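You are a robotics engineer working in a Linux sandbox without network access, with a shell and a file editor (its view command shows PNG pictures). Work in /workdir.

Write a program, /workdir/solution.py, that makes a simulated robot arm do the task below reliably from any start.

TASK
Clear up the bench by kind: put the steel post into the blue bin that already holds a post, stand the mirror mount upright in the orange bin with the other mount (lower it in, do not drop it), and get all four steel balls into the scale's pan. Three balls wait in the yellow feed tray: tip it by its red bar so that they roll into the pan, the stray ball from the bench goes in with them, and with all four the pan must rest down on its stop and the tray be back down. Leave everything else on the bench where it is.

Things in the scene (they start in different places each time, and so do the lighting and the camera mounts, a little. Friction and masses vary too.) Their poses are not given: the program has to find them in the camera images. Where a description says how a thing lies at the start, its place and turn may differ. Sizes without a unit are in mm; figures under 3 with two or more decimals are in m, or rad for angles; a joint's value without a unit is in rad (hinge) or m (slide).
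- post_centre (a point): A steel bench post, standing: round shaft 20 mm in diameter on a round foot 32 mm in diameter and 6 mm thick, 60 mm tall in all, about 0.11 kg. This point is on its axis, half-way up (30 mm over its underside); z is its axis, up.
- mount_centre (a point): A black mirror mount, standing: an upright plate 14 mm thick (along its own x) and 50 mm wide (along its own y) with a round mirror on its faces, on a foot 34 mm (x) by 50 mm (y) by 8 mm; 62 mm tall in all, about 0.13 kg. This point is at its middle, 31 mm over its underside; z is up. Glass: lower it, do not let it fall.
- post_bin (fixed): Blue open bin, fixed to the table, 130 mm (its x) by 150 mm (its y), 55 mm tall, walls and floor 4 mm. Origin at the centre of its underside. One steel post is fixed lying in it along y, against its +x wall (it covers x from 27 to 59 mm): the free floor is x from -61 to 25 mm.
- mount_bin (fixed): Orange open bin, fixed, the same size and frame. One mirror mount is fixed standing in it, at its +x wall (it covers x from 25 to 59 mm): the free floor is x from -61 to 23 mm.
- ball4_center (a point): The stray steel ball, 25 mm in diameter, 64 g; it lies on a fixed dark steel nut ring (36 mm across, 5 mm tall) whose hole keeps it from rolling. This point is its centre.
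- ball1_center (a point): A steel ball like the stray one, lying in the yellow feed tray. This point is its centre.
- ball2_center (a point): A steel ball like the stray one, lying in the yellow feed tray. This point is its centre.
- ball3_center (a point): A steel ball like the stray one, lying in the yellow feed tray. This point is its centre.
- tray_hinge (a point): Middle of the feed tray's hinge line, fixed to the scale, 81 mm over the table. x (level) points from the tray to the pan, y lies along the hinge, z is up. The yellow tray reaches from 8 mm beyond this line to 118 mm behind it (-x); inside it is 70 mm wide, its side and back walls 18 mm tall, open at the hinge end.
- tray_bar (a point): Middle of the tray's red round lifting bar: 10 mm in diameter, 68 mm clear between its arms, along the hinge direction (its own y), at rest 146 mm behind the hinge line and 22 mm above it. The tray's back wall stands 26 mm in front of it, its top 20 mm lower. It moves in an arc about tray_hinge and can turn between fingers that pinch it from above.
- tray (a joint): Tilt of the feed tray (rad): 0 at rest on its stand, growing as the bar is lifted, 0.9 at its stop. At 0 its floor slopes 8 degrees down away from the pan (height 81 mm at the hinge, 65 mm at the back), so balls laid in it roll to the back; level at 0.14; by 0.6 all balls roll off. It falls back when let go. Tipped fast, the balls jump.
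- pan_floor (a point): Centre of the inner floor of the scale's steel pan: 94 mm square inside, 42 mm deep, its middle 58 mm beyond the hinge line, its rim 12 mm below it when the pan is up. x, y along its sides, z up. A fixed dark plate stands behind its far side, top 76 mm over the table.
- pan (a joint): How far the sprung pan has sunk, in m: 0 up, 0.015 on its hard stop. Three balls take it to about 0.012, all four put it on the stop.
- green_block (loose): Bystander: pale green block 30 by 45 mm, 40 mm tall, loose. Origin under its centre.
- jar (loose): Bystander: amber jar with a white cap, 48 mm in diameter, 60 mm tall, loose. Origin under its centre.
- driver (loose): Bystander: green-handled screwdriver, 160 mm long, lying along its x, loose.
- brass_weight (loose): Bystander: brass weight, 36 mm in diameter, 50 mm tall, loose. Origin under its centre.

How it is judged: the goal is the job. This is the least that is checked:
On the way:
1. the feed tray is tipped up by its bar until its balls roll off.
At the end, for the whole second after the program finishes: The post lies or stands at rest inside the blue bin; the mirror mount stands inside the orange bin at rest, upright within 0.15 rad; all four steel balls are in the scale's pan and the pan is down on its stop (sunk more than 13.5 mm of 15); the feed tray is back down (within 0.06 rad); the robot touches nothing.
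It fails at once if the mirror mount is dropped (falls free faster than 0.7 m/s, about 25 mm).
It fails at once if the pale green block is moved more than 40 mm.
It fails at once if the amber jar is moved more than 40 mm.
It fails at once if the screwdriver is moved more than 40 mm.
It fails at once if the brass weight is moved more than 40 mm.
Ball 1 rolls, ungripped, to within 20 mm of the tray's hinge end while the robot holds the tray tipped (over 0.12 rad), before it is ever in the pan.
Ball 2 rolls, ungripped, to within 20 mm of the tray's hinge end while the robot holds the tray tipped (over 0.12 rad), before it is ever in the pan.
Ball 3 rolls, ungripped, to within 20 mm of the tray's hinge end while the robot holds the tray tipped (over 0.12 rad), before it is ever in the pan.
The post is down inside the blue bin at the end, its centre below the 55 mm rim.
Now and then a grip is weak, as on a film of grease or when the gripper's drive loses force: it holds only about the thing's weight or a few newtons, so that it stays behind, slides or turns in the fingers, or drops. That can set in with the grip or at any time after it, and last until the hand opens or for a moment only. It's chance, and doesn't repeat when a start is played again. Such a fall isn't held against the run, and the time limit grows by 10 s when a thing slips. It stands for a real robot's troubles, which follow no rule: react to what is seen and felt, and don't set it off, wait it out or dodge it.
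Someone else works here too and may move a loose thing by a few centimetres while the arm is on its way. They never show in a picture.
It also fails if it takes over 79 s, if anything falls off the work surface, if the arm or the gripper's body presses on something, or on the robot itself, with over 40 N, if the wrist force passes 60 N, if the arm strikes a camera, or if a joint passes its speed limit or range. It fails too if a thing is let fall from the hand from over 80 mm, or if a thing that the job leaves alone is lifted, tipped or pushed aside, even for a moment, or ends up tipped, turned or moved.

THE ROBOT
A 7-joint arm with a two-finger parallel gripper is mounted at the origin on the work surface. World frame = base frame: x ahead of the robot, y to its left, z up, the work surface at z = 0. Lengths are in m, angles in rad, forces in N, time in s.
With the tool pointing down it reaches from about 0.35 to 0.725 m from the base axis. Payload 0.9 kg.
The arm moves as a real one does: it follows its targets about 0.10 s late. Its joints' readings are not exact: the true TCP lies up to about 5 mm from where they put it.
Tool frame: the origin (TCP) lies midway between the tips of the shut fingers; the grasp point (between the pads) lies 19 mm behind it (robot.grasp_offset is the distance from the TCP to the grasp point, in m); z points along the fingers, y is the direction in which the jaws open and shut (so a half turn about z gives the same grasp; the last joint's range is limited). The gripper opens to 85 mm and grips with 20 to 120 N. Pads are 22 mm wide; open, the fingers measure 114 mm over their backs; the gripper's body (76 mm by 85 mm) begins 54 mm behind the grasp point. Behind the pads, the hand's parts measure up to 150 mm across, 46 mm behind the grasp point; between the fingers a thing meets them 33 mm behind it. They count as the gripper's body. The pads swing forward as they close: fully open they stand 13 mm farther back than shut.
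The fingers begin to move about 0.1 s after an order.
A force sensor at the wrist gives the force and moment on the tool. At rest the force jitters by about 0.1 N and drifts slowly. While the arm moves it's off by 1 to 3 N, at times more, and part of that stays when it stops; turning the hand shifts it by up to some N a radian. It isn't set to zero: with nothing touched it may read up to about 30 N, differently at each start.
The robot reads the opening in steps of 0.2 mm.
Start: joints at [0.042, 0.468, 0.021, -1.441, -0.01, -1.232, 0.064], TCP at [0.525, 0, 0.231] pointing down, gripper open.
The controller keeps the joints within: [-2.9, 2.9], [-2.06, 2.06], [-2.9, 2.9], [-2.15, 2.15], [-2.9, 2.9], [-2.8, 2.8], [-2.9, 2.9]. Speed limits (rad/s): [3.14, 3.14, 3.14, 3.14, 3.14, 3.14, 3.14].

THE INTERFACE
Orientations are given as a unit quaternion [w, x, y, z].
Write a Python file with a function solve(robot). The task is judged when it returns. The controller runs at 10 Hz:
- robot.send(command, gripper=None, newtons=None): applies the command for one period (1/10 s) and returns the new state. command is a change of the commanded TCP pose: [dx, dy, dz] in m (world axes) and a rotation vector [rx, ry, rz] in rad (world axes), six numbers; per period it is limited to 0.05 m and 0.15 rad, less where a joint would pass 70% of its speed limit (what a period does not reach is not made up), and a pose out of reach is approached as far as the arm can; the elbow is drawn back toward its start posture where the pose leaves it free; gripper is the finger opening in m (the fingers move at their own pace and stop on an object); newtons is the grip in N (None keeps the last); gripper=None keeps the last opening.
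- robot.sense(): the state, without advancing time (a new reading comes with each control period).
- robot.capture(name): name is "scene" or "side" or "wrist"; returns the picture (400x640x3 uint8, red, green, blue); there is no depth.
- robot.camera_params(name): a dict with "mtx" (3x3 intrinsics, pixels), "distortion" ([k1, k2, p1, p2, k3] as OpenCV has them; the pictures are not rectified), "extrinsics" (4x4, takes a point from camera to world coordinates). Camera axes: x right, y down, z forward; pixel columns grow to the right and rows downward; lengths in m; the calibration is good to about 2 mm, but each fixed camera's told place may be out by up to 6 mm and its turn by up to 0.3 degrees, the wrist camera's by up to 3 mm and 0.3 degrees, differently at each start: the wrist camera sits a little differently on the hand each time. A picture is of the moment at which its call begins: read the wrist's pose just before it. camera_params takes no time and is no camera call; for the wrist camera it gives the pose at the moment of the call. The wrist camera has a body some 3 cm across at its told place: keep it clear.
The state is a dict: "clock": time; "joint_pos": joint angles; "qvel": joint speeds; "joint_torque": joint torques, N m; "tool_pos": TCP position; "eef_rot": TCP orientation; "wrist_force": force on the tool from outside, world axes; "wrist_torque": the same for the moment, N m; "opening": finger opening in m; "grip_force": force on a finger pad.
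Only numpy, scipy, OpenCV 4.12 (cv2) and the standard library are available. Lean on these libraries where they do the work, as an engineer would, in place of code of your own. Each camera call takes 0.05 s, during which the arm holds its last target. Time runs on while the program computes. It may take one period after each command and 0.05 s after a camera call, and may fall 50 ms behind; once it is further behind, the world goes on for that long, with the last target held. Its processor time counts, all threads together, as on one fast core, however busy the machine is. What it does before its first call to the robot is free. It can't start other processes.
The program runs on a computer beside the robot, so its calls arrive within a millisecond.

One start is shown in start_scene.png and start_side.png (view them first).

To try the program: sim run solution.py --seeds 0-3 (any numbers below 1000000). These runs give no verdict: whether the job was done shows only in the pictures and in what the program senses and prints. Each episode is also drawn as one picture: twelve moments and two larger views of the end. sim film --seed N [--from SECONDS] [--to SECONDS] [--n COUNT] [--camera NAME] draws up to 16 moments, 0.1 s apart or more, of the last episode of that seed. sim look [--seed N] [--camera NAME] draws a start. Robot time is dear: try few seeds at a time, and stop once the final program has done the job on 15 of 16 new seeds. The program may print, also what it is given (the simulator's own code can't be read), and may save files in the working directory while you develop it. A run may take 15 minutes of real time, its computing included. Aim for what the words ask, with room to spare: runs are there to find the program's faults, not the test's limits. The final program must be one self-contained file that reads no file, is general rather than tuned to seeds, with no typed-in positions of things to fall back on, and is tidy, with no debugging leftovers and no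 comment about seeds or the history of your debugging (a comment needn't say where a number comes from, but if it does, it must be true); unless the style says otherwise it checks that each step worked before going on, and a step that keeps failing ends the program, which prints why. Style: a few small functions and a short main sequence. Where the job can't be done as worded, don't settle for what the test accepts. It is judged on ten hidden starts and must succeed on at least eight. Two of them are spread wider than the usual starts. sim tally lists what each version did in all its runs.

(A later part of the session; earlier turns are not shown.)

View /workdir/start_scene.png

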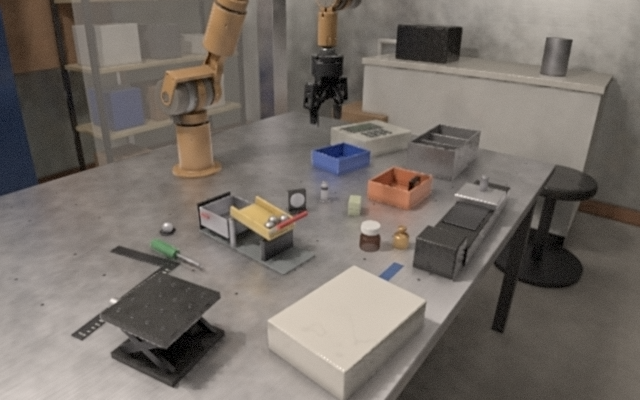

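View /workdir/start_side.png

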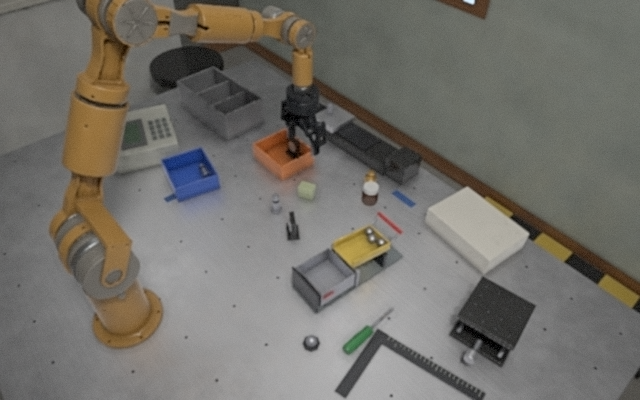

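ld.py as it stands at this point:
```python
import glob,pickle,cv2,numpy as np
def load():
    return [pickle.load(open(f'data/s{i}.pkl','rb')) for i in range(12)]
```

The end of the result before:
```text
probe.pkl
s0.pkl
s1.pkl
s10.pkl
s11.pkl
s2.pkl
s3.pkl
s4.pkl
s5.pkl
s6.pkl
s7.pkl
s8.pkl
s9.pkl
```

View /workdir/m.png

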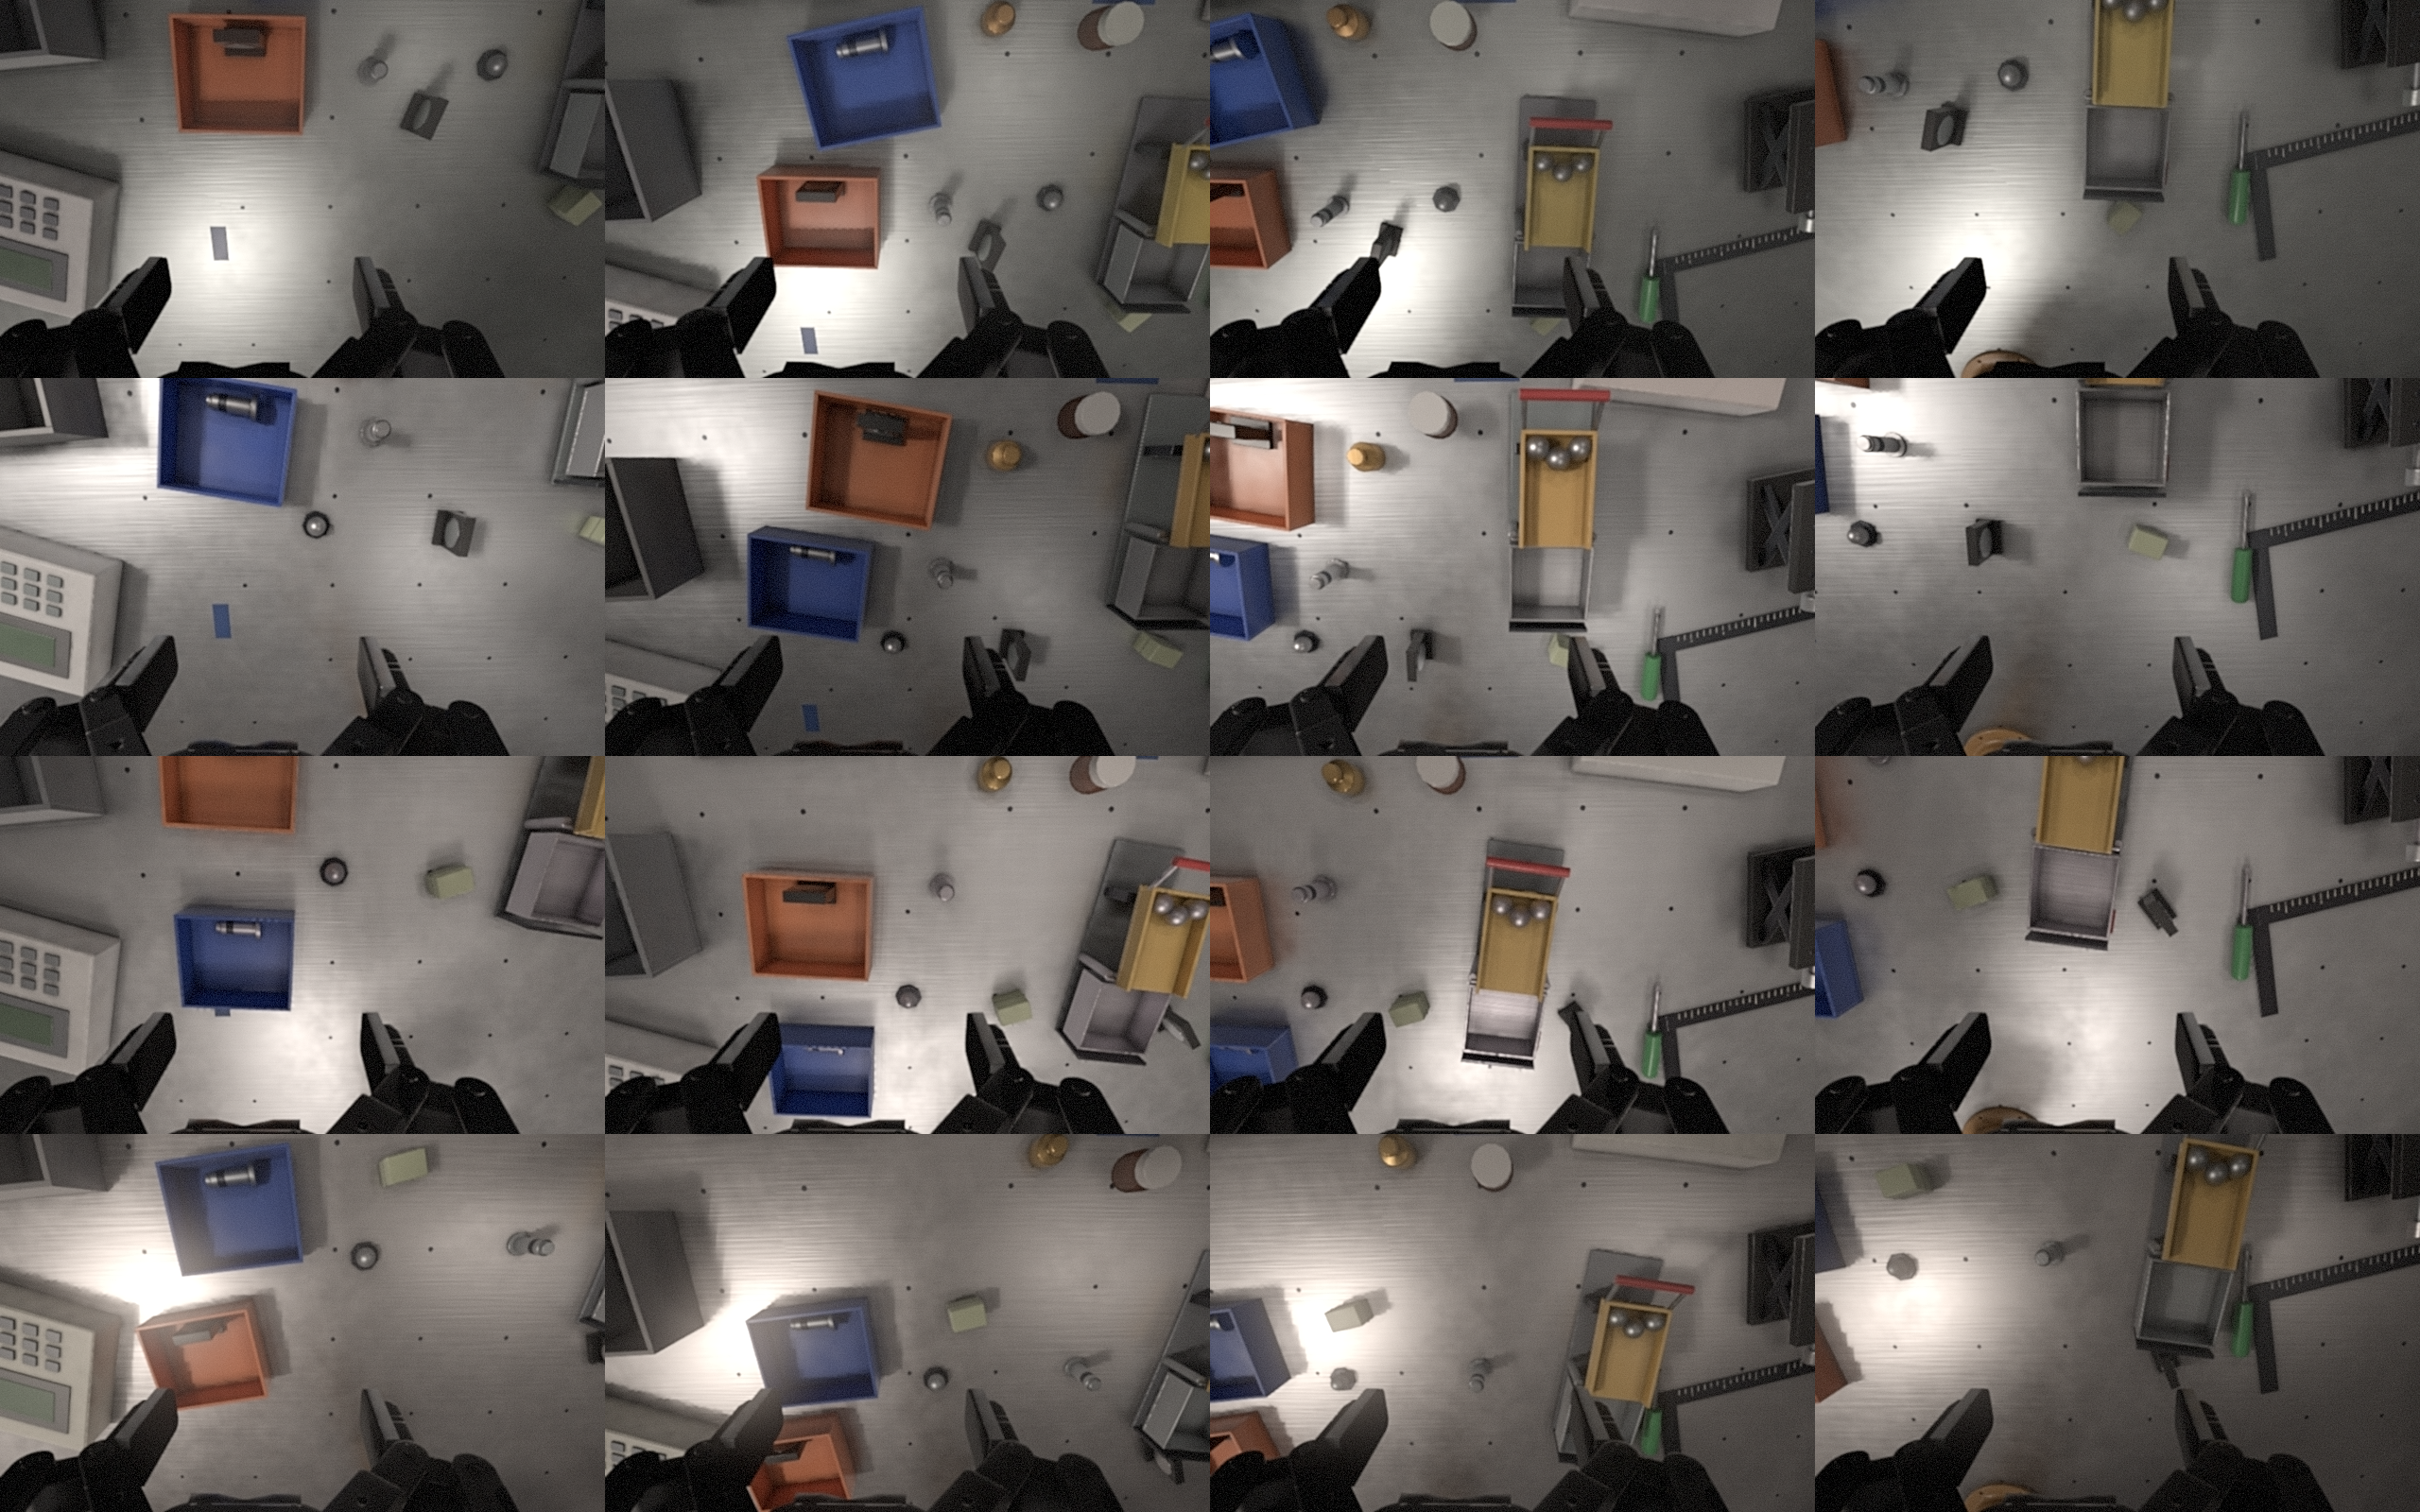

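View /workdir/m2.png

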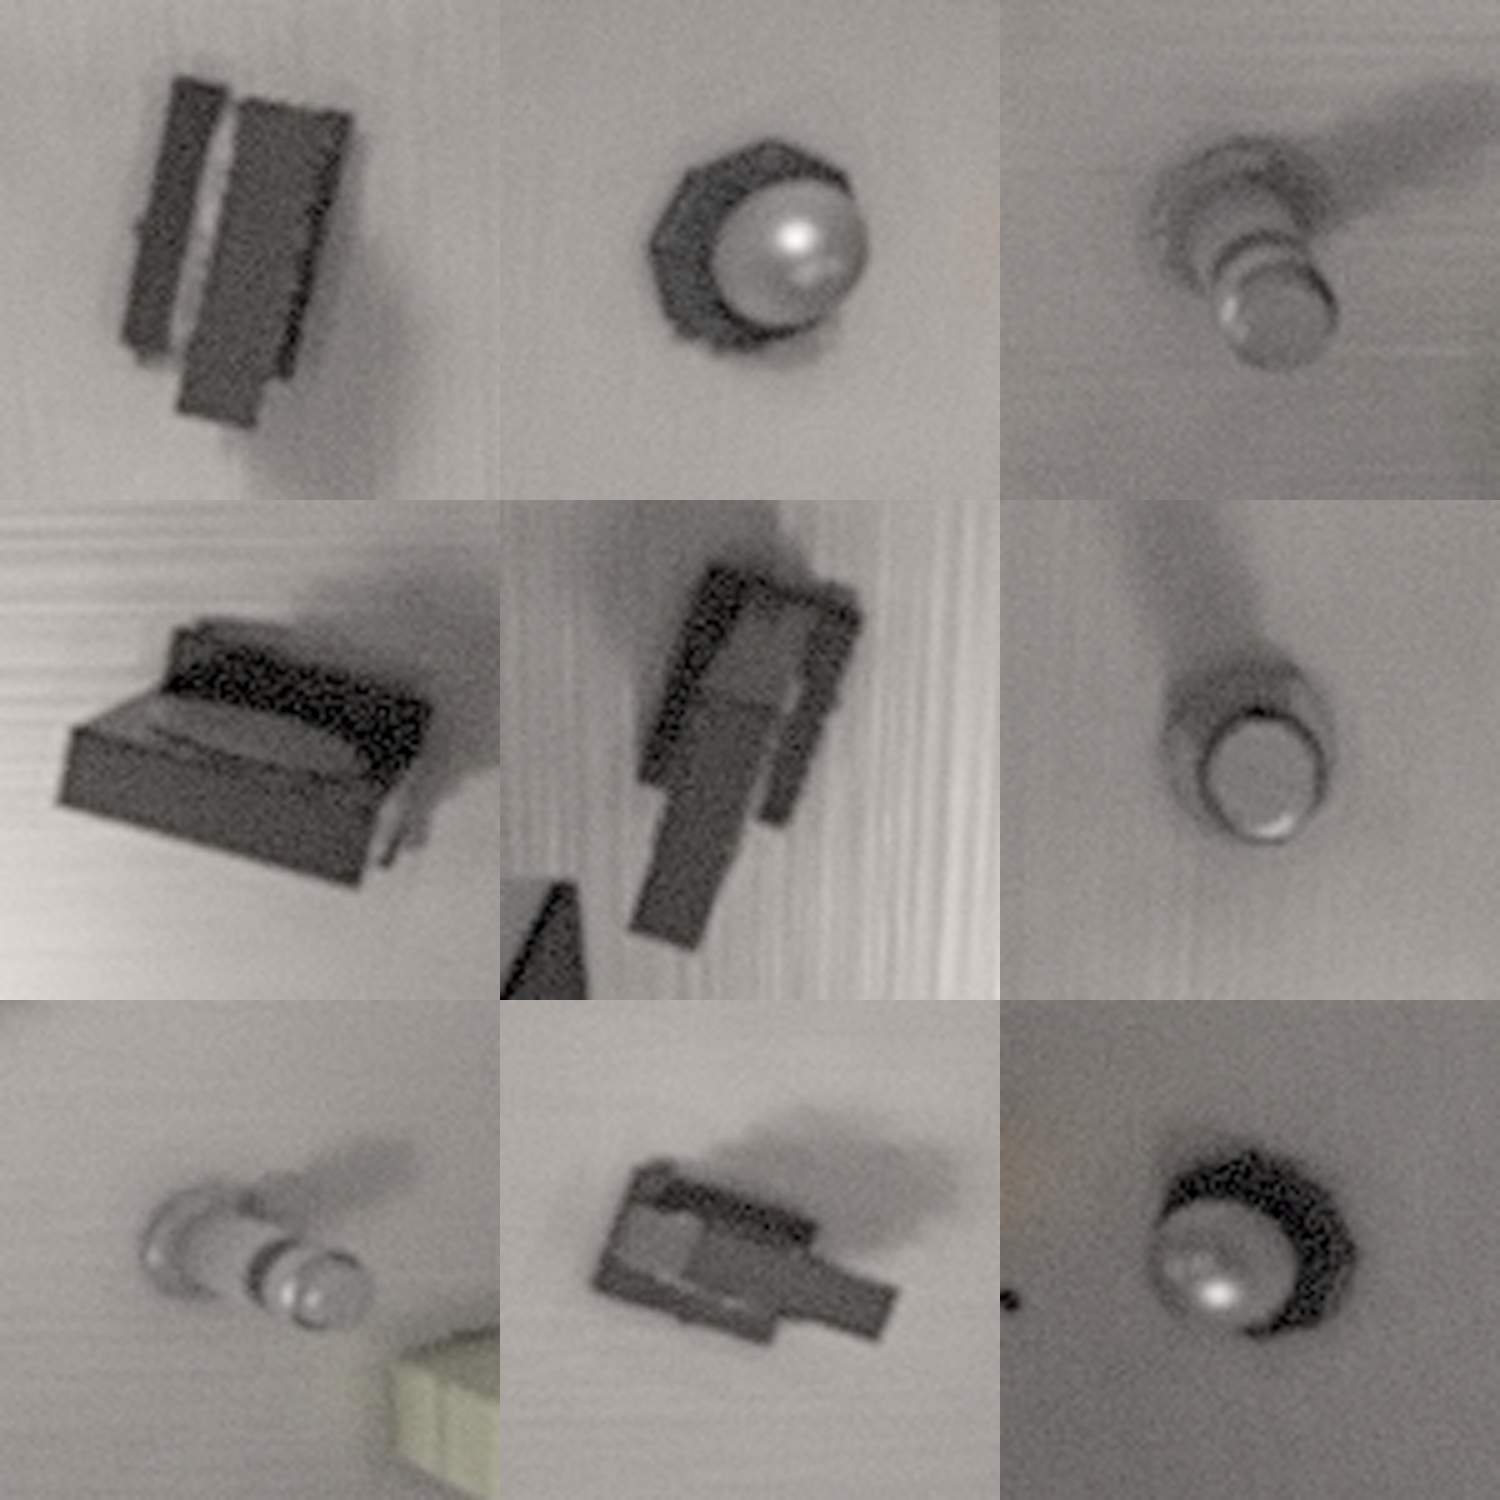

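```bash
cd /workdir; cat > vis.py <<'E'
import cv2
import numpy as np
from scipy.spatial.transform import Rotation

cv2.setNumThreads(1)

def turn(yaw):
    c, s = np.cos(yaw), np.sin(yaw)
    return np.array([[c, -s], [s, c]])

def place(points, pose):
    return np.asarray(points, float) @ turn(pose[2]).T + pose[:2]

def box(x0, x1, half):
    return np.array([[x0, -half], [x1, -half], [x1, half], [x0, half]])

def disc(r):
    a = np.linspace(0, 2 * np.pi, 32, endpoint=False)
    return r * np.c_[np.cos(a), np.sin(a)]

# hue (degrees), hue tolerance, least saturation
COLOURS = {"blue": (228, 30, .3), "orange": (16, 14, .3), "yellow": (44, 14, .35), "red": (357, 12, .4),
           "pale": (72, 22, .16), "green": (125, 30, .3), "brass": (36, 14, .35)}

class View:
    def __init__(self, image, params, state):
        K, dist, self.pose = params["mtx"], params["distortion"], params["extrinsics"]
        self.P = K @ np.linalg.inv(self.pose)[:3]
        rgb = cv2.GaussianBlur(cv2.undistort(image, K, dist).astype(np.float32), (0, 0), .7)
        self.rgb=rgb
        self.layers = {"grey": np.log(rgb.mean(2) + 25)}
        tint = np.median(rgb[::8, ::8].reshape(-1, 3) / (rgb[::8, ::8].mean(2).reshape(-1, 1) + 1), axis=0)
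        self.hsv = cv2.cvtColor(cv2.GaussianBlur(rgb, (0, 0), .8) / tint + 8, cv2.COLOR_RGB2HSV)
        seen = cv2.undistort(np.full(image.shape[:2], 255, np.uint8), K, dist)
        R = Rotation.from_quat(state["eef_rot"], scalar_first=True).as_matrix()
        gap = state["opening"] / 2
        tip = -.013 * (gap / .0425) ** 2
        for side in (-1, 1):
            for half, ys, zs in ((.013, (gap - .002, gap + .013), (-.06, tip + .002)),
                                 (.021, (gap - .006, gap + .033), (-.1, tip - .04)), (.04, (0, .045), (-.1, -.085))):
                pts = np.array([[x, side * y, z] for x in (-half, half) for y in ys for z in zs])
                cv2.fillConvexPoly(seen, cv2.convexHull(self.pixels(pts @ R.T + state["tool_pos"]).astype(np.int32)), 0)
        self.layers["seen"] = cv2.erode((seen == 255).astype(np.float32), np.ones((7, 7)), borderValue=0)

    def pixels(self, points):
        p = points @ self.P[:, :3].T + self.P[:, 3]
        return p[:, :2] / p[:, 2:]

    def layer(self, name):
        if name not in self.layers:
            hue, tol, sat = COLOURS[name]
            off = np.abs((self.hsv[..., 0] - hue + 180) % 360 - 180)
            self.layers[name] = np.clip(2 * (1.25 - off / tol), 0, 1) * np.clip(2 * self.hsv[..., 1] / sat - 1, 0, 1)
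        return self.layers[name]

    def plan(self, name, z, grid):
        H = self.P @ [[grid.step, 0, grid.origin[0]], [0, grid.step, grid.origin[1]], [0, 0, z], [0, 0, 1]]
        return cv2.warpPerspective(self.layer(name), H, grid.shape[::-1], flags=cv2.INTER_LINEAR | cv2.WARP_INVERSE_MAP)

class Grid:
    def __init__(self, centre, half, step):
        n = np.ceil(np.broadcast_to(half, 2) / step).astype(int)
        self.step, self.origin, self.shape = step, centre - n * step, (2 * n[1] + 1, 2 * n[0] + 1)
    def cells(self, xy):
        return (xy - self.origin) / self.step
    def xy(self):
        return np.dstack(np.meshgrid(*(np.arange(n) for n in self.shape[::-1]))) * self.step + self.origin

def edge_field(views, cue, z, grid):
    total, count = np.zeros(grid.shape, np.complex64), np.zeros(grid.shape, np.float32)
    for view in views:
        seen = view.plan("seen", z, grid)
        if not seen.any():
            continue
        plan = view.plan(cue if cue in COLOURS else "grey", z, grid)
        pixel = (view.pose[2, 3] - z) / 340 / grid.step
        g = (cv2.Sobel(plan, -1, 1, 0) + 1j * cv2.Sobel(plan, -1, 0, 1)) * np.float32(pixel / 8)
        size = np.abs(g) + 1e-9
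        unit = g / size
        strength = size ** 2 / (size ** 2 + {"edge": .015, "dark": .04}.get(cue, .08) ** 2)
        total += seen * strength * (unit ** 2 if cue == "edge" else unit if cue == "dark" else -unit)
        count += seen
    return total / np.maximum(count, min(len(views), 1.5))

def outline_kernel(outline, yaw, step, power):
    corners = place(outline, (0, 0, yaw)) / step
    n = int(np.abs(corners).max()) + 3
    kernel = np.zeros((2 * n + 1, 2 * n + 1), np.complex64)
    sides = np.roll(corners, -1, 0) - corners
    length = np.hypot(*sides.T)
    along = np.arange(0, length.sum(), .25)
    k = np.searchsorted(np.cumsum(length), along, "right")
    pts = corners[k] + sides[k] * ((along - (np.cumsum(length) - length)[k]) / length[k])[:, None] + n
    normal = ((sides[k, 1] - 1j * sides[k, 0]) / length[k]) ** power / len(pts)
    i, f = pts.astype(int), pts % 1
    for dx in (0, 1):
        for dy in (0, 1):
            np.add.at(kernel, (i[:, 1] + dy, i[:, 0] + dx), normal * np.abs((1 - dx - f[:, 0]) * (1 - dy - f[:, 1])))
    return kernel

def match(views, model, centre, half, yaws, step, allowed=None, full=False):
    size = max(np.hypot(*outline.T).max() for _, _, outline in model)
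    grid = Grid(np.asarray(centre[:2]), np.add(half, size), step)
    fields = {key: edge_field(views, *key, grid) for key in {m[:2] for m in model}}
    xy = grid.xy()
    ok = (np.abs(xy - centre[:2]) <= half).all(2)
    if allowed is not None:
        ok &= allowed(xy)
    best = (-1, None)
    top=np.full(grid.shape,-1.)
    for yaw in yaws:
        score = 0
        for cue, z, outline in model:
            k, f = outline_kernel(outline, yaw, step, 2 if cue == "edge" else 1), fields[cue, z]
            for part in (np.real, np.imag):
                score = score + cv2.filter2D(np.ascontiguousarray(part(f)), -1, np.ascontiguousarray(part(k)), borderType=cv2.BORDER_CONSTANT)
        score = np.where(ok, score / len(model), -1)
        top=np.maximum(top,score)
        cell = np.unravel_index(score.argmax(), score.shape)
        if score[cell] > best[0]:
            best = (score[cell], np.r_[xy[cell], yaw])
    if full:
        return best+(top[np.hypot(*(xy-best[1][:2]).transpose(2,0,1))>.03].max(),top)
    return best

MODELS = dict(
 post=[("edge", .059, disc(.0095)), ("edge", .005, disc(.016))],
 ball=[("dark", .004, disc(.0185)), ("edge", .015, disc(.0125))],
 mount=[("dark", .062, box(-.007, .007, .025)),("edge", .062, box(-.007, .007, .025)), ("dark", .006, box(-.017, .017, .025))],
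 blue=[("blue", .055, box(-.065, .065, .075))],
 orange=[("orange", .055, box(-.065, .065, .075))],
 scale=[("red", .103, box(-.151, -.141, .043)), ("yellow", .09, box(-.12, .008, .039))],
 block=[("pale", .035, box(-.015, .015, .0225))],
 jar=[("edge", .06, disc(.024))],
 weight=[("brass", .025, disc(.018))],
 driver=[("green", .012, box(-.035,.035,.012))],
)
E
cat > t1.py <<'E'
from vis import *; from ld import *; import time
np.set_printoptions(precision=3,suppress=True)
D=load(); out=[]
for i,S in enumerate(D):
    t=time.process_time()
    V=[View(*s[1:]) for s in S[1:]]
    c=np.array([.53,0.]);h=np.array([.25,.4]); res={}
    line=f'{i} '
    for n,m in MODELS.items():
        t0=time.process_time()
        yaws={'mount':np.arange(0,np.pi,.17),'blue':np.arange(-.6,.6,.06),'orange':np.arange(-.6,.6,.06),'scale':np.pi+np.arange(-.5,.5,.05),'block':np.arange(0,np.pi,.3),'driver':np.arange(0,np.pi,.2)}.get(n,[0])
        s,p,s2,_=match(V,m,c,h,yaws,.002,full=True); res[n]=p
        line+=f'{n} {s:.2f}/{s2:.2f} '
    print(line,round(time.process_time()-t,2)); print('    ',*[f'{n}{res[n]}' for n in ('post','ball','mount','blue','orange','scale')])
    row=[]
    for v in (V[2],V[4]):
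        im=(v.rgb[:,:,::-1]*(.6+.4*v.layers['seen'][...,None])*1.2).clip(0,255).astype('u1').copy()
        for n,p in res.items():
            for cue,z,o in MODELS[n]:
                q=place(o,p); cv2.polylines(im,[(v.pixels(np.c_[q,np.full(len(q),z)])*16).astype(np.int32)],True,{'post':(0,0,255),'ball':(255,255,0),'mount':(255,0,255)}.get(n,(0,255,0)),1,cv2.LINE_AA,4)
        row.append(im)
    out.append(np.hstack(row))
cv2.imwrite('m.png',np.vstack([np.hstack(out[k:k+2]) for k in (0,2,6,8)]))
E
python3 t1.py
```

View /workdir/m.png

```text
0 post 0.37/0.36 ball 0.83/0.42 mount 0.58/0.49 blue 0.29/0.23 orange 0.36/0.23 scale 0.44/0.22 block 0.49/0.11 jar 0.50/0.29 weight 0.61/0.22 driver 0.53/0.28  22.12
     post[ 0.662 -0.01   0.   ] ball[ 0.668 -0.012  0.   ] mount[0.482 0.    2.89 ] blue[ 0.318  0.292 -0.18 ] orange[0.538 0.314 0.12 ] scale[ 0.578 -0.28   3.242]
1 post 0.37/0.32 ball 0.68/0.30 mount 0.52/0.45 blue 0.53/0.30 orange 0.50/0.25 scale 0.51/0.27 block 0.32/0.08 jar 0.40/0.29 weight 0.52/0.16 driver 0.52/0.30  19.29
     post[0.524 0.084 0.   ] ball[ 0.532 -0.072  0.   ] mount[0.47  0.018 1.19 ] blue[0.69  0.176 0.18 ] orange[ 0.518  0.244 -0.   ] scale[ 0.506 -0.218  3.092]
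2 post 0.38/0.38 ball 0.67/0.42 mount 0.57/0.46 blue 0.57/0.30 orange 0.55/0.37 scale 0.42/0.20 block 0.54/0.22 jar 0.53/0.34 weight 0.66/0.26 driver 0.56/0.30  22.25
     post[0.698 0.008 0.   ] ball[0.426 0.154 0.   ] mount[ 0.422 -0.028  1.53 ] blue[ 0.534  0.26  -0.18 ] orange[ 0.688  0.166 -0.18 ] scale[ 0.604 -0.214  3.142]
3 post 0.34/0.33 ball 0.73/0.38 mount 0.62/0.50 blue 0.54/0.32 orange 0.25/0.13 scale 0.55/0.27 block 0.39/0.13 jar 0.36/0.32 weight 0.72/0.19 driver 0.47/0.27  21.15
     post[ 0.494 -0.076  0.   ] ball[ 0.49  -0.072  0.   ] mount[0.506 0.048 0.34 ] blue[0.516 0.28  0.06 ] orange[ 0.324  0.31  -0.12 ] scale[ 0.51  -0.214  3.142]
4 post 0.40/0.34 ball 0.55/0.41 mount 0.49/0.43 blue 0.39/0.22 orange 0.52/0.23 scale 0.37/0.20 block 0.41/0.10 jar 0.47/0.33 weight 0.63/0.28 driver 0.52/0.30  21.41
     post[0.59  0.162 0.   ] ball[ 0.428 -0.302  0.   ] mount[ 0.454 -0.022  2.21 ] blue[ 0.338  0.29  -0.18 ] orange[ 0.522  0.314 -0.12 ] scale[ 0.598 -0.192  3.142]
5 post 0.35/0.29 ball 0.79/0.36 mount 0.56/0.52 blue 0.47/0.26 orange 0.45/0.22 scale 0.51/0.28 block 0.53/0.12 jar 0.51/0.31 weight 0.74/0.20 driver 0.48/0.28  19.91
     post[ 0.524 -0.054  0.   ] ball[ 0.522 -0.058  0.   ] mount[ 0.442 -0.196  3.06 ] blue[ 0.65   0.276 -0.06 ] orange[ 0.448  0.268 -0.18 ] scale[ 0.558 -0.176  3.142]
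6 post 0.41/0.34 ball 0.71/0.31 mount 0.56/0.49 blue 0.40/0.27 orange 0.56/0.31 scale 0.53/0.27 block 0.47/0.09 jar 0.31/0.30 weight 0.54/0.20 driver 0.54/0.31  20.15
     post[0.632 0.084 0.   ] ball[0.466 0.132 0.   ] mount[ 0.432 -0.262  2.21 ] blue[ 0.356  0.26  -0.06 ] orange[ 0.584  0.254 -0.06 ] scale[ 0.52  -0.162  2.992]
7 post 0.32/0.30 ball 0.73/0.37 mount 0.65/0.43 blue 0.50/0.25 orange 0.40/0.25 scale 0.57/0.32 block 0.49/0.11 jar 0.38/0.30 weight 0.66/0.17 driver 0.51/0.33  21.74
     post[0.652 0.112 0.   ] ball[0.486 0.014 0.   ] mount[0.644 0.124 0.51 ] blue[ 0.554  0.29  -0.12 ] orange[0.366 0.272 0.12 ] scale[ 0.484 -0.194  3.092]
8 post 0.40/0.30 ball 0.80/0.39 mount 0.58/0.49 blue 0.53/0.26 orange 0.57/0.28 scale 0.51/0.27 block 0.36/0.06 jar 0.32/0.32 weight 0.77/0.18 driver 0.55/0.29  21.85
     post[0.552 0.088 0.   ] ball[0.556 0.086 0.   ] mount[ 0.47  -0.076  2.72 ] blue[0.392 0.266 0.12 ] orange[ 0.576  0.236 -0.06 ] scale[ 0.498 -0.206  3.092]
9 post 0.33/0.30 ball 0.63/0.28 mount 0.43/0.40 blue 0.32/0.20 orange 0.29/0.22 scale 0.42/0.21 block 0.27/0.07 jar 0.55/0.35 weight 0.48/0.20 driver 0.34/0.21  22.16
     post[0.46  0.094 0.   ] ball[0.458 0.09  0.   ] mount[ 0.358 -0.306  3.06 ] blue[0.514 0.252 0.12 ] orange[0.326 0.3   0.18 ] scale[ 0.48  -0.294  2.992]
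10 post 0.40/0.35 ball 0.60/0.39 mount 0.52/0.46 blue 0.36/0.21 orange 0.42/0.23 scale 0.26/0.14 block 0.50/0.10 jar 0.50/0.37 weight 0.65/0.30 driver 0.54/0.30  23.12
     post[0.662 0.008 0.   ] ball[ 0.448 -0.192  0.   ] mount[0.512 0.132 1.36 ] blue[ 0.384  0.224 -0.12 ] orange[0.566 0.322 0.18 ] scale[ 0.616 -0.196  3.192]
11 post 0.31/0.31 ball 0.69/0.31 mount 0.46/0.44 blue 0.40/0.24 orange 0.55/0.27 scale 0.48/0.21 block 0.41/0.11 jar 0.52/0.35 weight 0.73/0.18 driver 0.33/0.20  21.97
     post[ 0.42  -0.156  0.   ] ball[ 0.414 -0.156  0.   ] mount[0.556 0.002 1.53 ] blue[ 0.334  0.252 -0.18 ] orange[ 0.5   0.26 -0.12] scale[ 0.488 -0.276  3.242]
```

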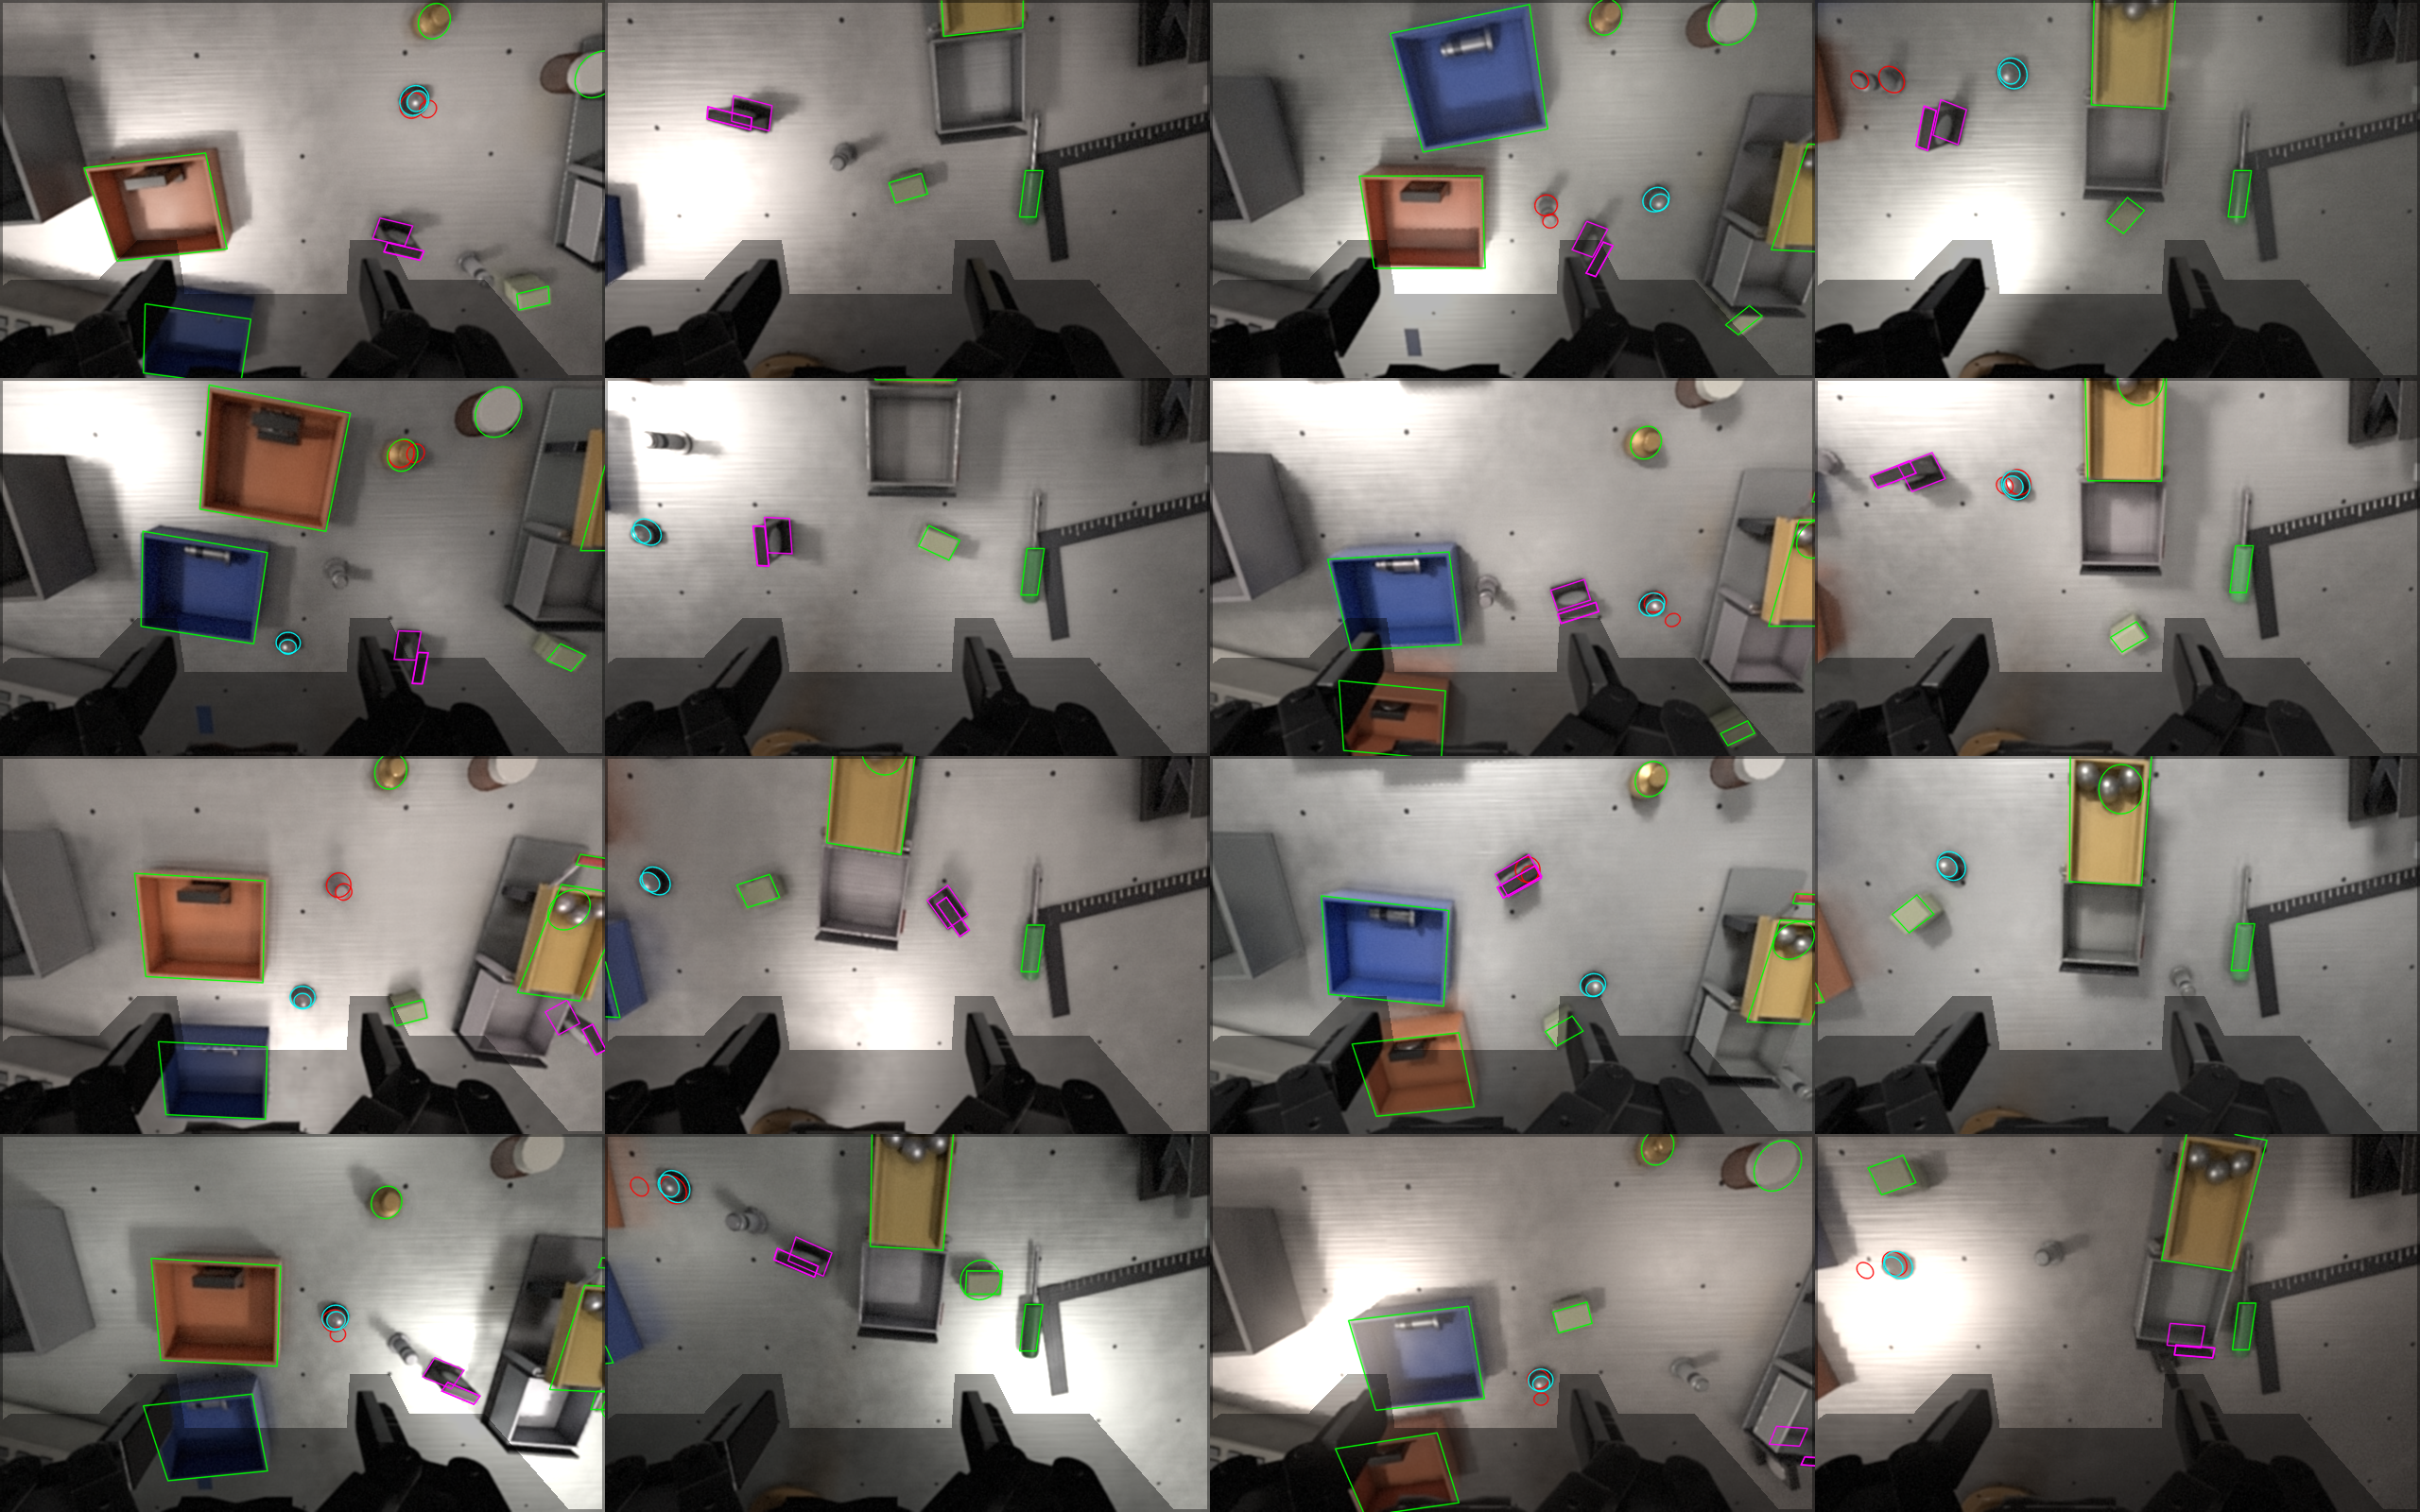

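```bash
cd /workdir; python3 - <<'E'
import re
s=open('vis.py').read()
a=s.index('def outline_kernel'); b=s.index('MODELS =')
s=s[:a]+'''def outline_samples(outline, spacing):
    sides = np.roll(outline, -1, 0) - outline
    ends = np.cumsum(np.hypot(*sides.T))
    n = int(np.clip(ends[-1] / spacing, 20, 60))
    along = (np.arange(n) + .5) * ends[-1] / n
    k = np.searchsorted(ends, along)
    way = sides[k] / np.hypot(*sides[k].T)[:, None]
    return outline[k] + sides[k] - way * (ends[k] - along)[:, None], way[:, 1] - 1j * way[:, 0]

def match(views, model, centre, half, yaws, step, allowed=None, full=False):
    size = max(np.hypot(*outline.T).max() for _, _, outline in model) + 2 * step
    grid = Grid(np.asarray(centre[:2]), np.add(half, size), step)
    xy = grid.xy().reshape(-1, 2)
    cells = np.flatnonzero((np.abs(xy - centre[:2]) <= half).all(1))
    if allowed is not None:
        cells = cells[allowed(xy[cells])]
    scores = np.ones((len(yaws), len(cells)), np.float32)
    for cue, z, outline in model:
        field = edge_field(views, cue, z, grid).ravel()
        points, normals = outline_samples(outline, 1.5*step)
        for row, yaw in zip(scores, yaws):
            offsets = np.rint(points @ turn(yaw).T / step).astype(int) @ [1, grid.shape[1]]
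            want = np.conj(normals * np.exp(1j * yaw)) ** (2 if cue == "edge" else 1) / len(points)
            row *= np.maximum((field.take(cells[:, None] + offsets) @ want.astype(np.complex64)).real, .01)
    scores **= 1 / len(model)
    i, j = np.unravel_index(scores.argmax(), scores.shape)
    best = scores[i, j], np.r_[xy[cells[j]], yaws[i]]
    if full:
        far=np.hypot(*(xy[cells]-best[1][:2]).T)>.03
        return best+(scores[:,far].max() if far.any() else 0,)
    return best

'''+s[b:]
s=s.replace("(.013, (gap - .002, gap + .013), (-.06, tip + .002))","(.011, (gap, gap + .012), (-.06, tip))").replace("(.021, (gap - .006, gap + .033), (-.1, tip - .04)), (.04, (0, .045), (-.1, -.085))","(.019, (gap - .004, gap + .033), (-.1, tip - .044)), (.03, (0, .045), (-.1, -.088))")
open('vis.py','w').write(s)
E
cat > t2.py <<'E'
from vis import *; from ld import *
np.set_printoptions(precision=2,suppress=True,linewidth=200)
D=load()
G={0:(.44,-.11),1:(.524,.084),2:(.52,.12),4:(.59,.162),6:(.632,.084),8:(.51,-.005),9:(.46,-.09),10:(.662,.008),5:(.44,.045),11:(.49,-.155)}
zs=np.arange(0,.066,.004); rs=np.arange(.006,.019,.001)
A={c:np.zeros((len(zs),len(rs))) for c in('edge','dark')}
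B={c:np.zeros((len(zs),len(rs))) for c in('edge','dark')}
for i,g in G.items():
    V=[View(*s[1:]) for s in D[i][1:]]
    s,p=match(V,MODELS['post'],np.array(g),.03,[0],.001); print(i,s,p*1000)
    s2,pb=match(V,MODELS['ball'],np.array([.53,0]),np.array([.2,.35]),[0],.003); s2,pb=match(V,MODELS['ball'],pb,.005,[0],.001)
    for X,pp in((A,p),(B,pb)):
      grid=Grid(pp[:2],.025,.0005)
      for c in X:
        for a,z in enumerate(zs):
            f=edge_field(V,c,z,grid)
            for b,r in enumerate(rs):
                pts,n=outline_samples(disc(r),.001); q=np.rint(grid.cells(pts+pp[:2])).astype(int)
                X[c][a,b]+=(f[q[:,1],q[:,0]]*np.conj(n)**(2 if c=='edge' else 1)).real.mean()/len(G)
for X in(A,B):
  for c in X:
    print(c,rs*1000)
    for z,r in zip(zs,X[c]): print(int(z*1000),r)
E
python3 t2.py
```

```text
0 0.40931296 [ 429. -121.    0.]
1 0.42546964 [524.  84.   0.]
2 0.11833534 [547.  90.   0.]
4 0.44160905 [592. 161.   0.]
6 0.4788214 [631.  85.   0.]
8 0.3697215 [516.  -8.   0.]
9 0.34668922 [ 478. -117.    0.]
10 0.44010562 [660.   5.   0.]
5 0.34522712 [448.  53.   0.]
11 0.28309977 [ 519. -152.    0.]
edge [ 6.  7.  8.  9. 10. 11. 12. 13. 14. 15. 16. 17. 18.]
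0 [0.08 0.07 0.09 0.11 0.12 0.12 0.14 0.19 0.23 0.31 0.38 0.42 0.43]
4 [0.09 0.11 0.14 0.15 0.16 0.17 0.14 0.15 0.2  0.29 0.35 0.4  0.44]
8 [0.13 0.14 0.15 0.18 0.19 0.18 0.16 0.17 0.19 0.24 0.32 0.35 0.36]
12 [0.11 0.16 0.19 0.2  0.18 0.19 0.18 0.19 0.21 0.24 0.26 0.28 0.29]
16 [0.1  0.14 0.18 0.18 0.18 0.19 0.18 0.18 0.22 0.23 0.24 0.23 0.22]
20 [0.05 0.08 0.13 0.17 0.19 0.19 0.2  0.18 0.17 0.19 0.22 0.2  0.19]
24 [0.05 0.06 0.09 0.17 0.21 0.2  0.18 0.16 0.14 0.17 0.18 0.16 0.13]
28 [0.11 0.12 0.12 0.14 0.18 0.19 0.18 0.16 0.13 0.12 0.13 0.12 0.11]
32 [0.12 0.15 0.2  0.2  0.18 0.17 0.16 0.15 0.14 0.11 0.09 0.09 0.1 ]
36 [0.11 0.14 0.2  0.24 0.25 0.21 0.16 0.14 0.12 0.09 0.09 0.09 0.1 ]
40 [0.11 0.15 0.18 0.2  0.24 0.27 0.24 0.19 0.13 0.09 0.08 0.1  0.1 ]
44 [0.13 0.17 0.21 0.21 0.22 0.25 0.25 0.22 0.19 0.16 0.12 0.1  0.09]
48 [0.13 0.17 0.22 0.27 0.27 0.28 0.26 0.22 0.2  0.19 0.13 0.1  0.09]
52 [0.21 0.24 0.23 0.26 0.32 0.34 0.32 0.26 0.18 0.12 0.09 0.09 0.07]
56 [0.26 0.28 0.32 0.36 0.35 0.32 0.29 0.2  0.12 0.07 0.05 0.06 0.06]
60 [0.26 0.31 0.34 0.37 0.33 0.23 0.17 0.16 0.09 0.05 0.06 0.05 0.04]
64 [0.21 0.24 0.25 0.23 0.19 0.15 0.12 0.11 0.08 0.07 0.05 0.04 0.04]
dark [ 6.  7.  8.  9. 10. 11. 12. 13. 14. 15. 16. 17. 18.]
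0 [0.06 0.09 0.1  0.09 0.08 0.07 0.06 0.08 0.17 0.26 0.32 0.35 0.35]
4 [-0.04  0.    0.05  0.09  0.1   0.09  0.07  0.07  0.12  0.21  0.28  0.33  0.36]
8 [-0.09 -0.08 -0.04  0.01  0.05  0.08  0.11  0.14  0.16  0.19  0.22  0.25  0.29]
12 [-0.05 -0.06 -0.07 -0.07 -0.03  0.03  0.1   0.17  0.21  0.23  0.24  0.23  0.23]
16 [-0.01 -0.03 -0.05 -0.06 -0.03  0.01  0.07  0.14  0.2   0.24  0.25  0.24  0.21]
20 [0.04 0.02 0.01 0.01 0.02 0.04 0.07 0.1  0.15 0.19 0.21 0.21 0.19]
24 [0.15 0.11 0.09 0.08 0.07 0.06 0.07 0.08 0.11 0.13 0.15 0.16 0.16]
28 [0.21 0.19 0.16 0.13 0.1  0.09 0.07 0.06 0.09 0.1  0.11 0.11 0.13]
32 [0.16 0.21 0.21 0.18 0.14 0.11 0.09 0.09 0.08 0.08 0.08 0.09 0.1 ]
36 [-0.01  0.09  0.18  0.23  0.22  0.19  0.15  0.12  0.08  0.07  0.06  0.08  0.09]
40 [-0.12 -0.08  0.02  0.14  0.23  0.25  0.22  0.16  0.1   0.08  0.07  0.08  0.08]
44 [-0.07 -0.1  -0.08 -0.03  0.07  0.17  0.22  0.21  0.17  0.13  0.1   0.08  0.06]
48 [-0.07 -0.06 -0.05 -0.03 -0.01  0.06  0.14  0.19  0.18  0.14  0.1   0.08  0.06]
52 [-0.15 -0.11 -0.02  0.07  0.11  0.1   0.1   0.1   0.08  0.06  0.06  0.06  0.06]
56 [-0.25 -0.18 -0.05  0.12  0.2   0.17  0.11  0.04  0.01  0.    0.01  0.01  0.03]
60 [-0.17 -0.13 -0.07  0.03  0.09  0.11  0.09  0.06  0.03  0.02 -0.   -0.01 -0.  ]
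64 [-0.03 -0.02 -0.04 -0.06 -0.03  0.01  0.03  0.04  0.03  0.03  0.02  0.01 -0.  ]
edge [ 6.  7.  8.  9. 10. 11. 12. 13. 14. 15. 16. 17. 18.]
0 [0.09 0.14 0.2  0.21 0.21 0.19 0.2  0.22 0.26 0.35 0.46 0.59 0.68]
4 [0.06 0.14 0.22 0.29 0.35 0.38 0.38 0.37 0.33 0.33 0.4  0.5  0.68]
8 [0.02 0.08 0.17 0.3  0.43 0.54 0.6  0.57 0.45 0.33 0.38 0.52 0.67]
12 [0.09 0.12 0.15 0.21 0.37 0.56 0.66 0.67 0.6  0.51 0.52 0.57 0.58]
16 [0.21 0.21 0.22 0.23 0.32 0.51 0.64 0.68 0.64 0.59 0.55 0.51 0.45]
20 [0.3  0.3  0.33 0.35 0.43 0.49 0.51 0.51 0.49 0.47 0.42 0.4  0.38]
24 [0.25 0.29 0.34 0.39 0.41 0.39 0.36 0.35 0.34 0.34 0.32 0.29 0.26]
28 [0.17 0.21 0.23 0.23 0.22 0.24 0.24 0.25 0.25 0.24 0.23 0.21 0.18]
32 [0.04 0.07 0.08 0.11 0.12 0.13 0.13 0.15 0.17 0.17 0.16 0.16 0.14]
36 [0.02 0.03 0.04 0.05 0.06 0.07 0.08 0.08 0.08 0.1  0.11 0.1  0.1 ]
40 [0.01 0.04 0.05 0.05 0.06 0.05 0.04 0.04 0.04 0.05 0.05 0.06 0.06]
44 [0.02 0.04 0.05 0.05 0.05 0.05 0.04 0.04 0.04 0.02 0.02 0.04 0.03]
48 [0.01 0.01 0.02 0.04 0.05 0.04 0.03 0.04 0.03 0.02 0.03 0.03 0.03]
52 [-0.03 -0.02 -0.01 -0.01  0.01  0.03  0.04  0.04  0.02  0.01  0.02  0.02  0.02]
56 [-0.02 -0.03 -0.03 -0.04 -0.03 -0.01  0.01  0.02  0.02  0.01  0.01  0.02  0.02]
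60 [-0.03 -0.02 -0.04 -0.05 -0.06 -0.05 -0.02  0.    0.01 -0.   -0.    0.01  0.01]
64 [-0.   -0.01 -0.02 -0.04 -0.05 -0.07 -0.06 -0.04 -0.01 -0.   -0.01 -0.01 -0.01]
dark [ 6.  7.  8.  9. 10. 11. 12. 13. 14. 15. 16. 17. 18.]
0 [-0.2  -0.23 -0.27 -0.28 -0.27 -0.23 -0.21 -0.18 -0.13 -0.01  0.19  0.39  0.6 ]
4 [-0.14 -0.21 -0.3  -0.38 -0.43 -0.45 -0.42 -0.35 -0.25 -0.07  0.18  0.45  0.71]
8 [-0.13 -0.16 -0.21 -0.32 -0.45 -0.57 -0.64 -0.6  -0.39 -0.02  0.36  0.58  0.68]
12 [-0.21 -0.2  -0.2  -0.25 -0.37 -0.54 -0.62 -0.56 -0.37  0.01  0.36  0.53  0.58]
16 [-0.39 -0.35 -0.29 -0.24 -0.27 -0.34 -0.37 -0.34 -0.18  0.04  0.22  0.3   0.36]
20 [-0.51 -0.42 -0.28 -0.15 -0.13 -0.15 -0.17 -0.14 -0.06  0.02  0.1   0.16  0.19]
24 [-0.33 -0.22 -0.13 -0.11 -0.12 -0.12 -0.11 -0.08 -0.03  0.01  0.05  0.09  0.11]
28 [-0.11 -0.11 -0.13 -0.14 -0.11 -0.08 -0.06 -0.05 -0.04 -0.02  0.01  0.04  0.08]
32 [-0.07 -0.11 -0.12 -0.1  -0.07 -0.04 -0.02 -0.02 -0.03 -0.03 -0.02 -0.    0.03]
36 [-0.08 -0.09 -0.07 -0.05 -0.04 -0.01  0.   -0.   -0.01 -0.03 -0.03 -0.02  0.  ]
40 [-0.11 -0.07 -0.05 -0.03 -0.01 -0.    0.    0.   -0.01 -0.02 -0.02 -0.03 -0.02]
44 [-0.08 -0.07 -0.06 -0.04 -0.03 -0.01 -0.    0.   -0.01 -0.01 -0.02 -0.02 -0.03]
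48 [-0.02 -0.03 -0.04 -0.04 -0.04 -0.04 -0.03 -0.02 -0.01 -0.02 -0.02 -0.02 -0.02]
52 [ 0.02  0.01 -0.   -0.02 -0.03 -0.04 -0.04 -0.04 -0.04 -0.04 -0.03 -0.02 -0.02]
56 [ 0.03  0.03  0.02 -0.   -0.02 -0.03 -0.04 -0.05 -0.04 -0.04 -0.04 -0.04 -0.03]
60 [ 0.02  0.04  0.04  0.02 -0.   -0.02 -0.04 -0.03 -0.03 -0.03 -0.03 -0.04 -0.04]
64 [ 0.    0.02  0.04  0.03  0.02  0.   -0.01 -0.02 -0.02 -0.03 -0.03 -0.03 -0.03]
```

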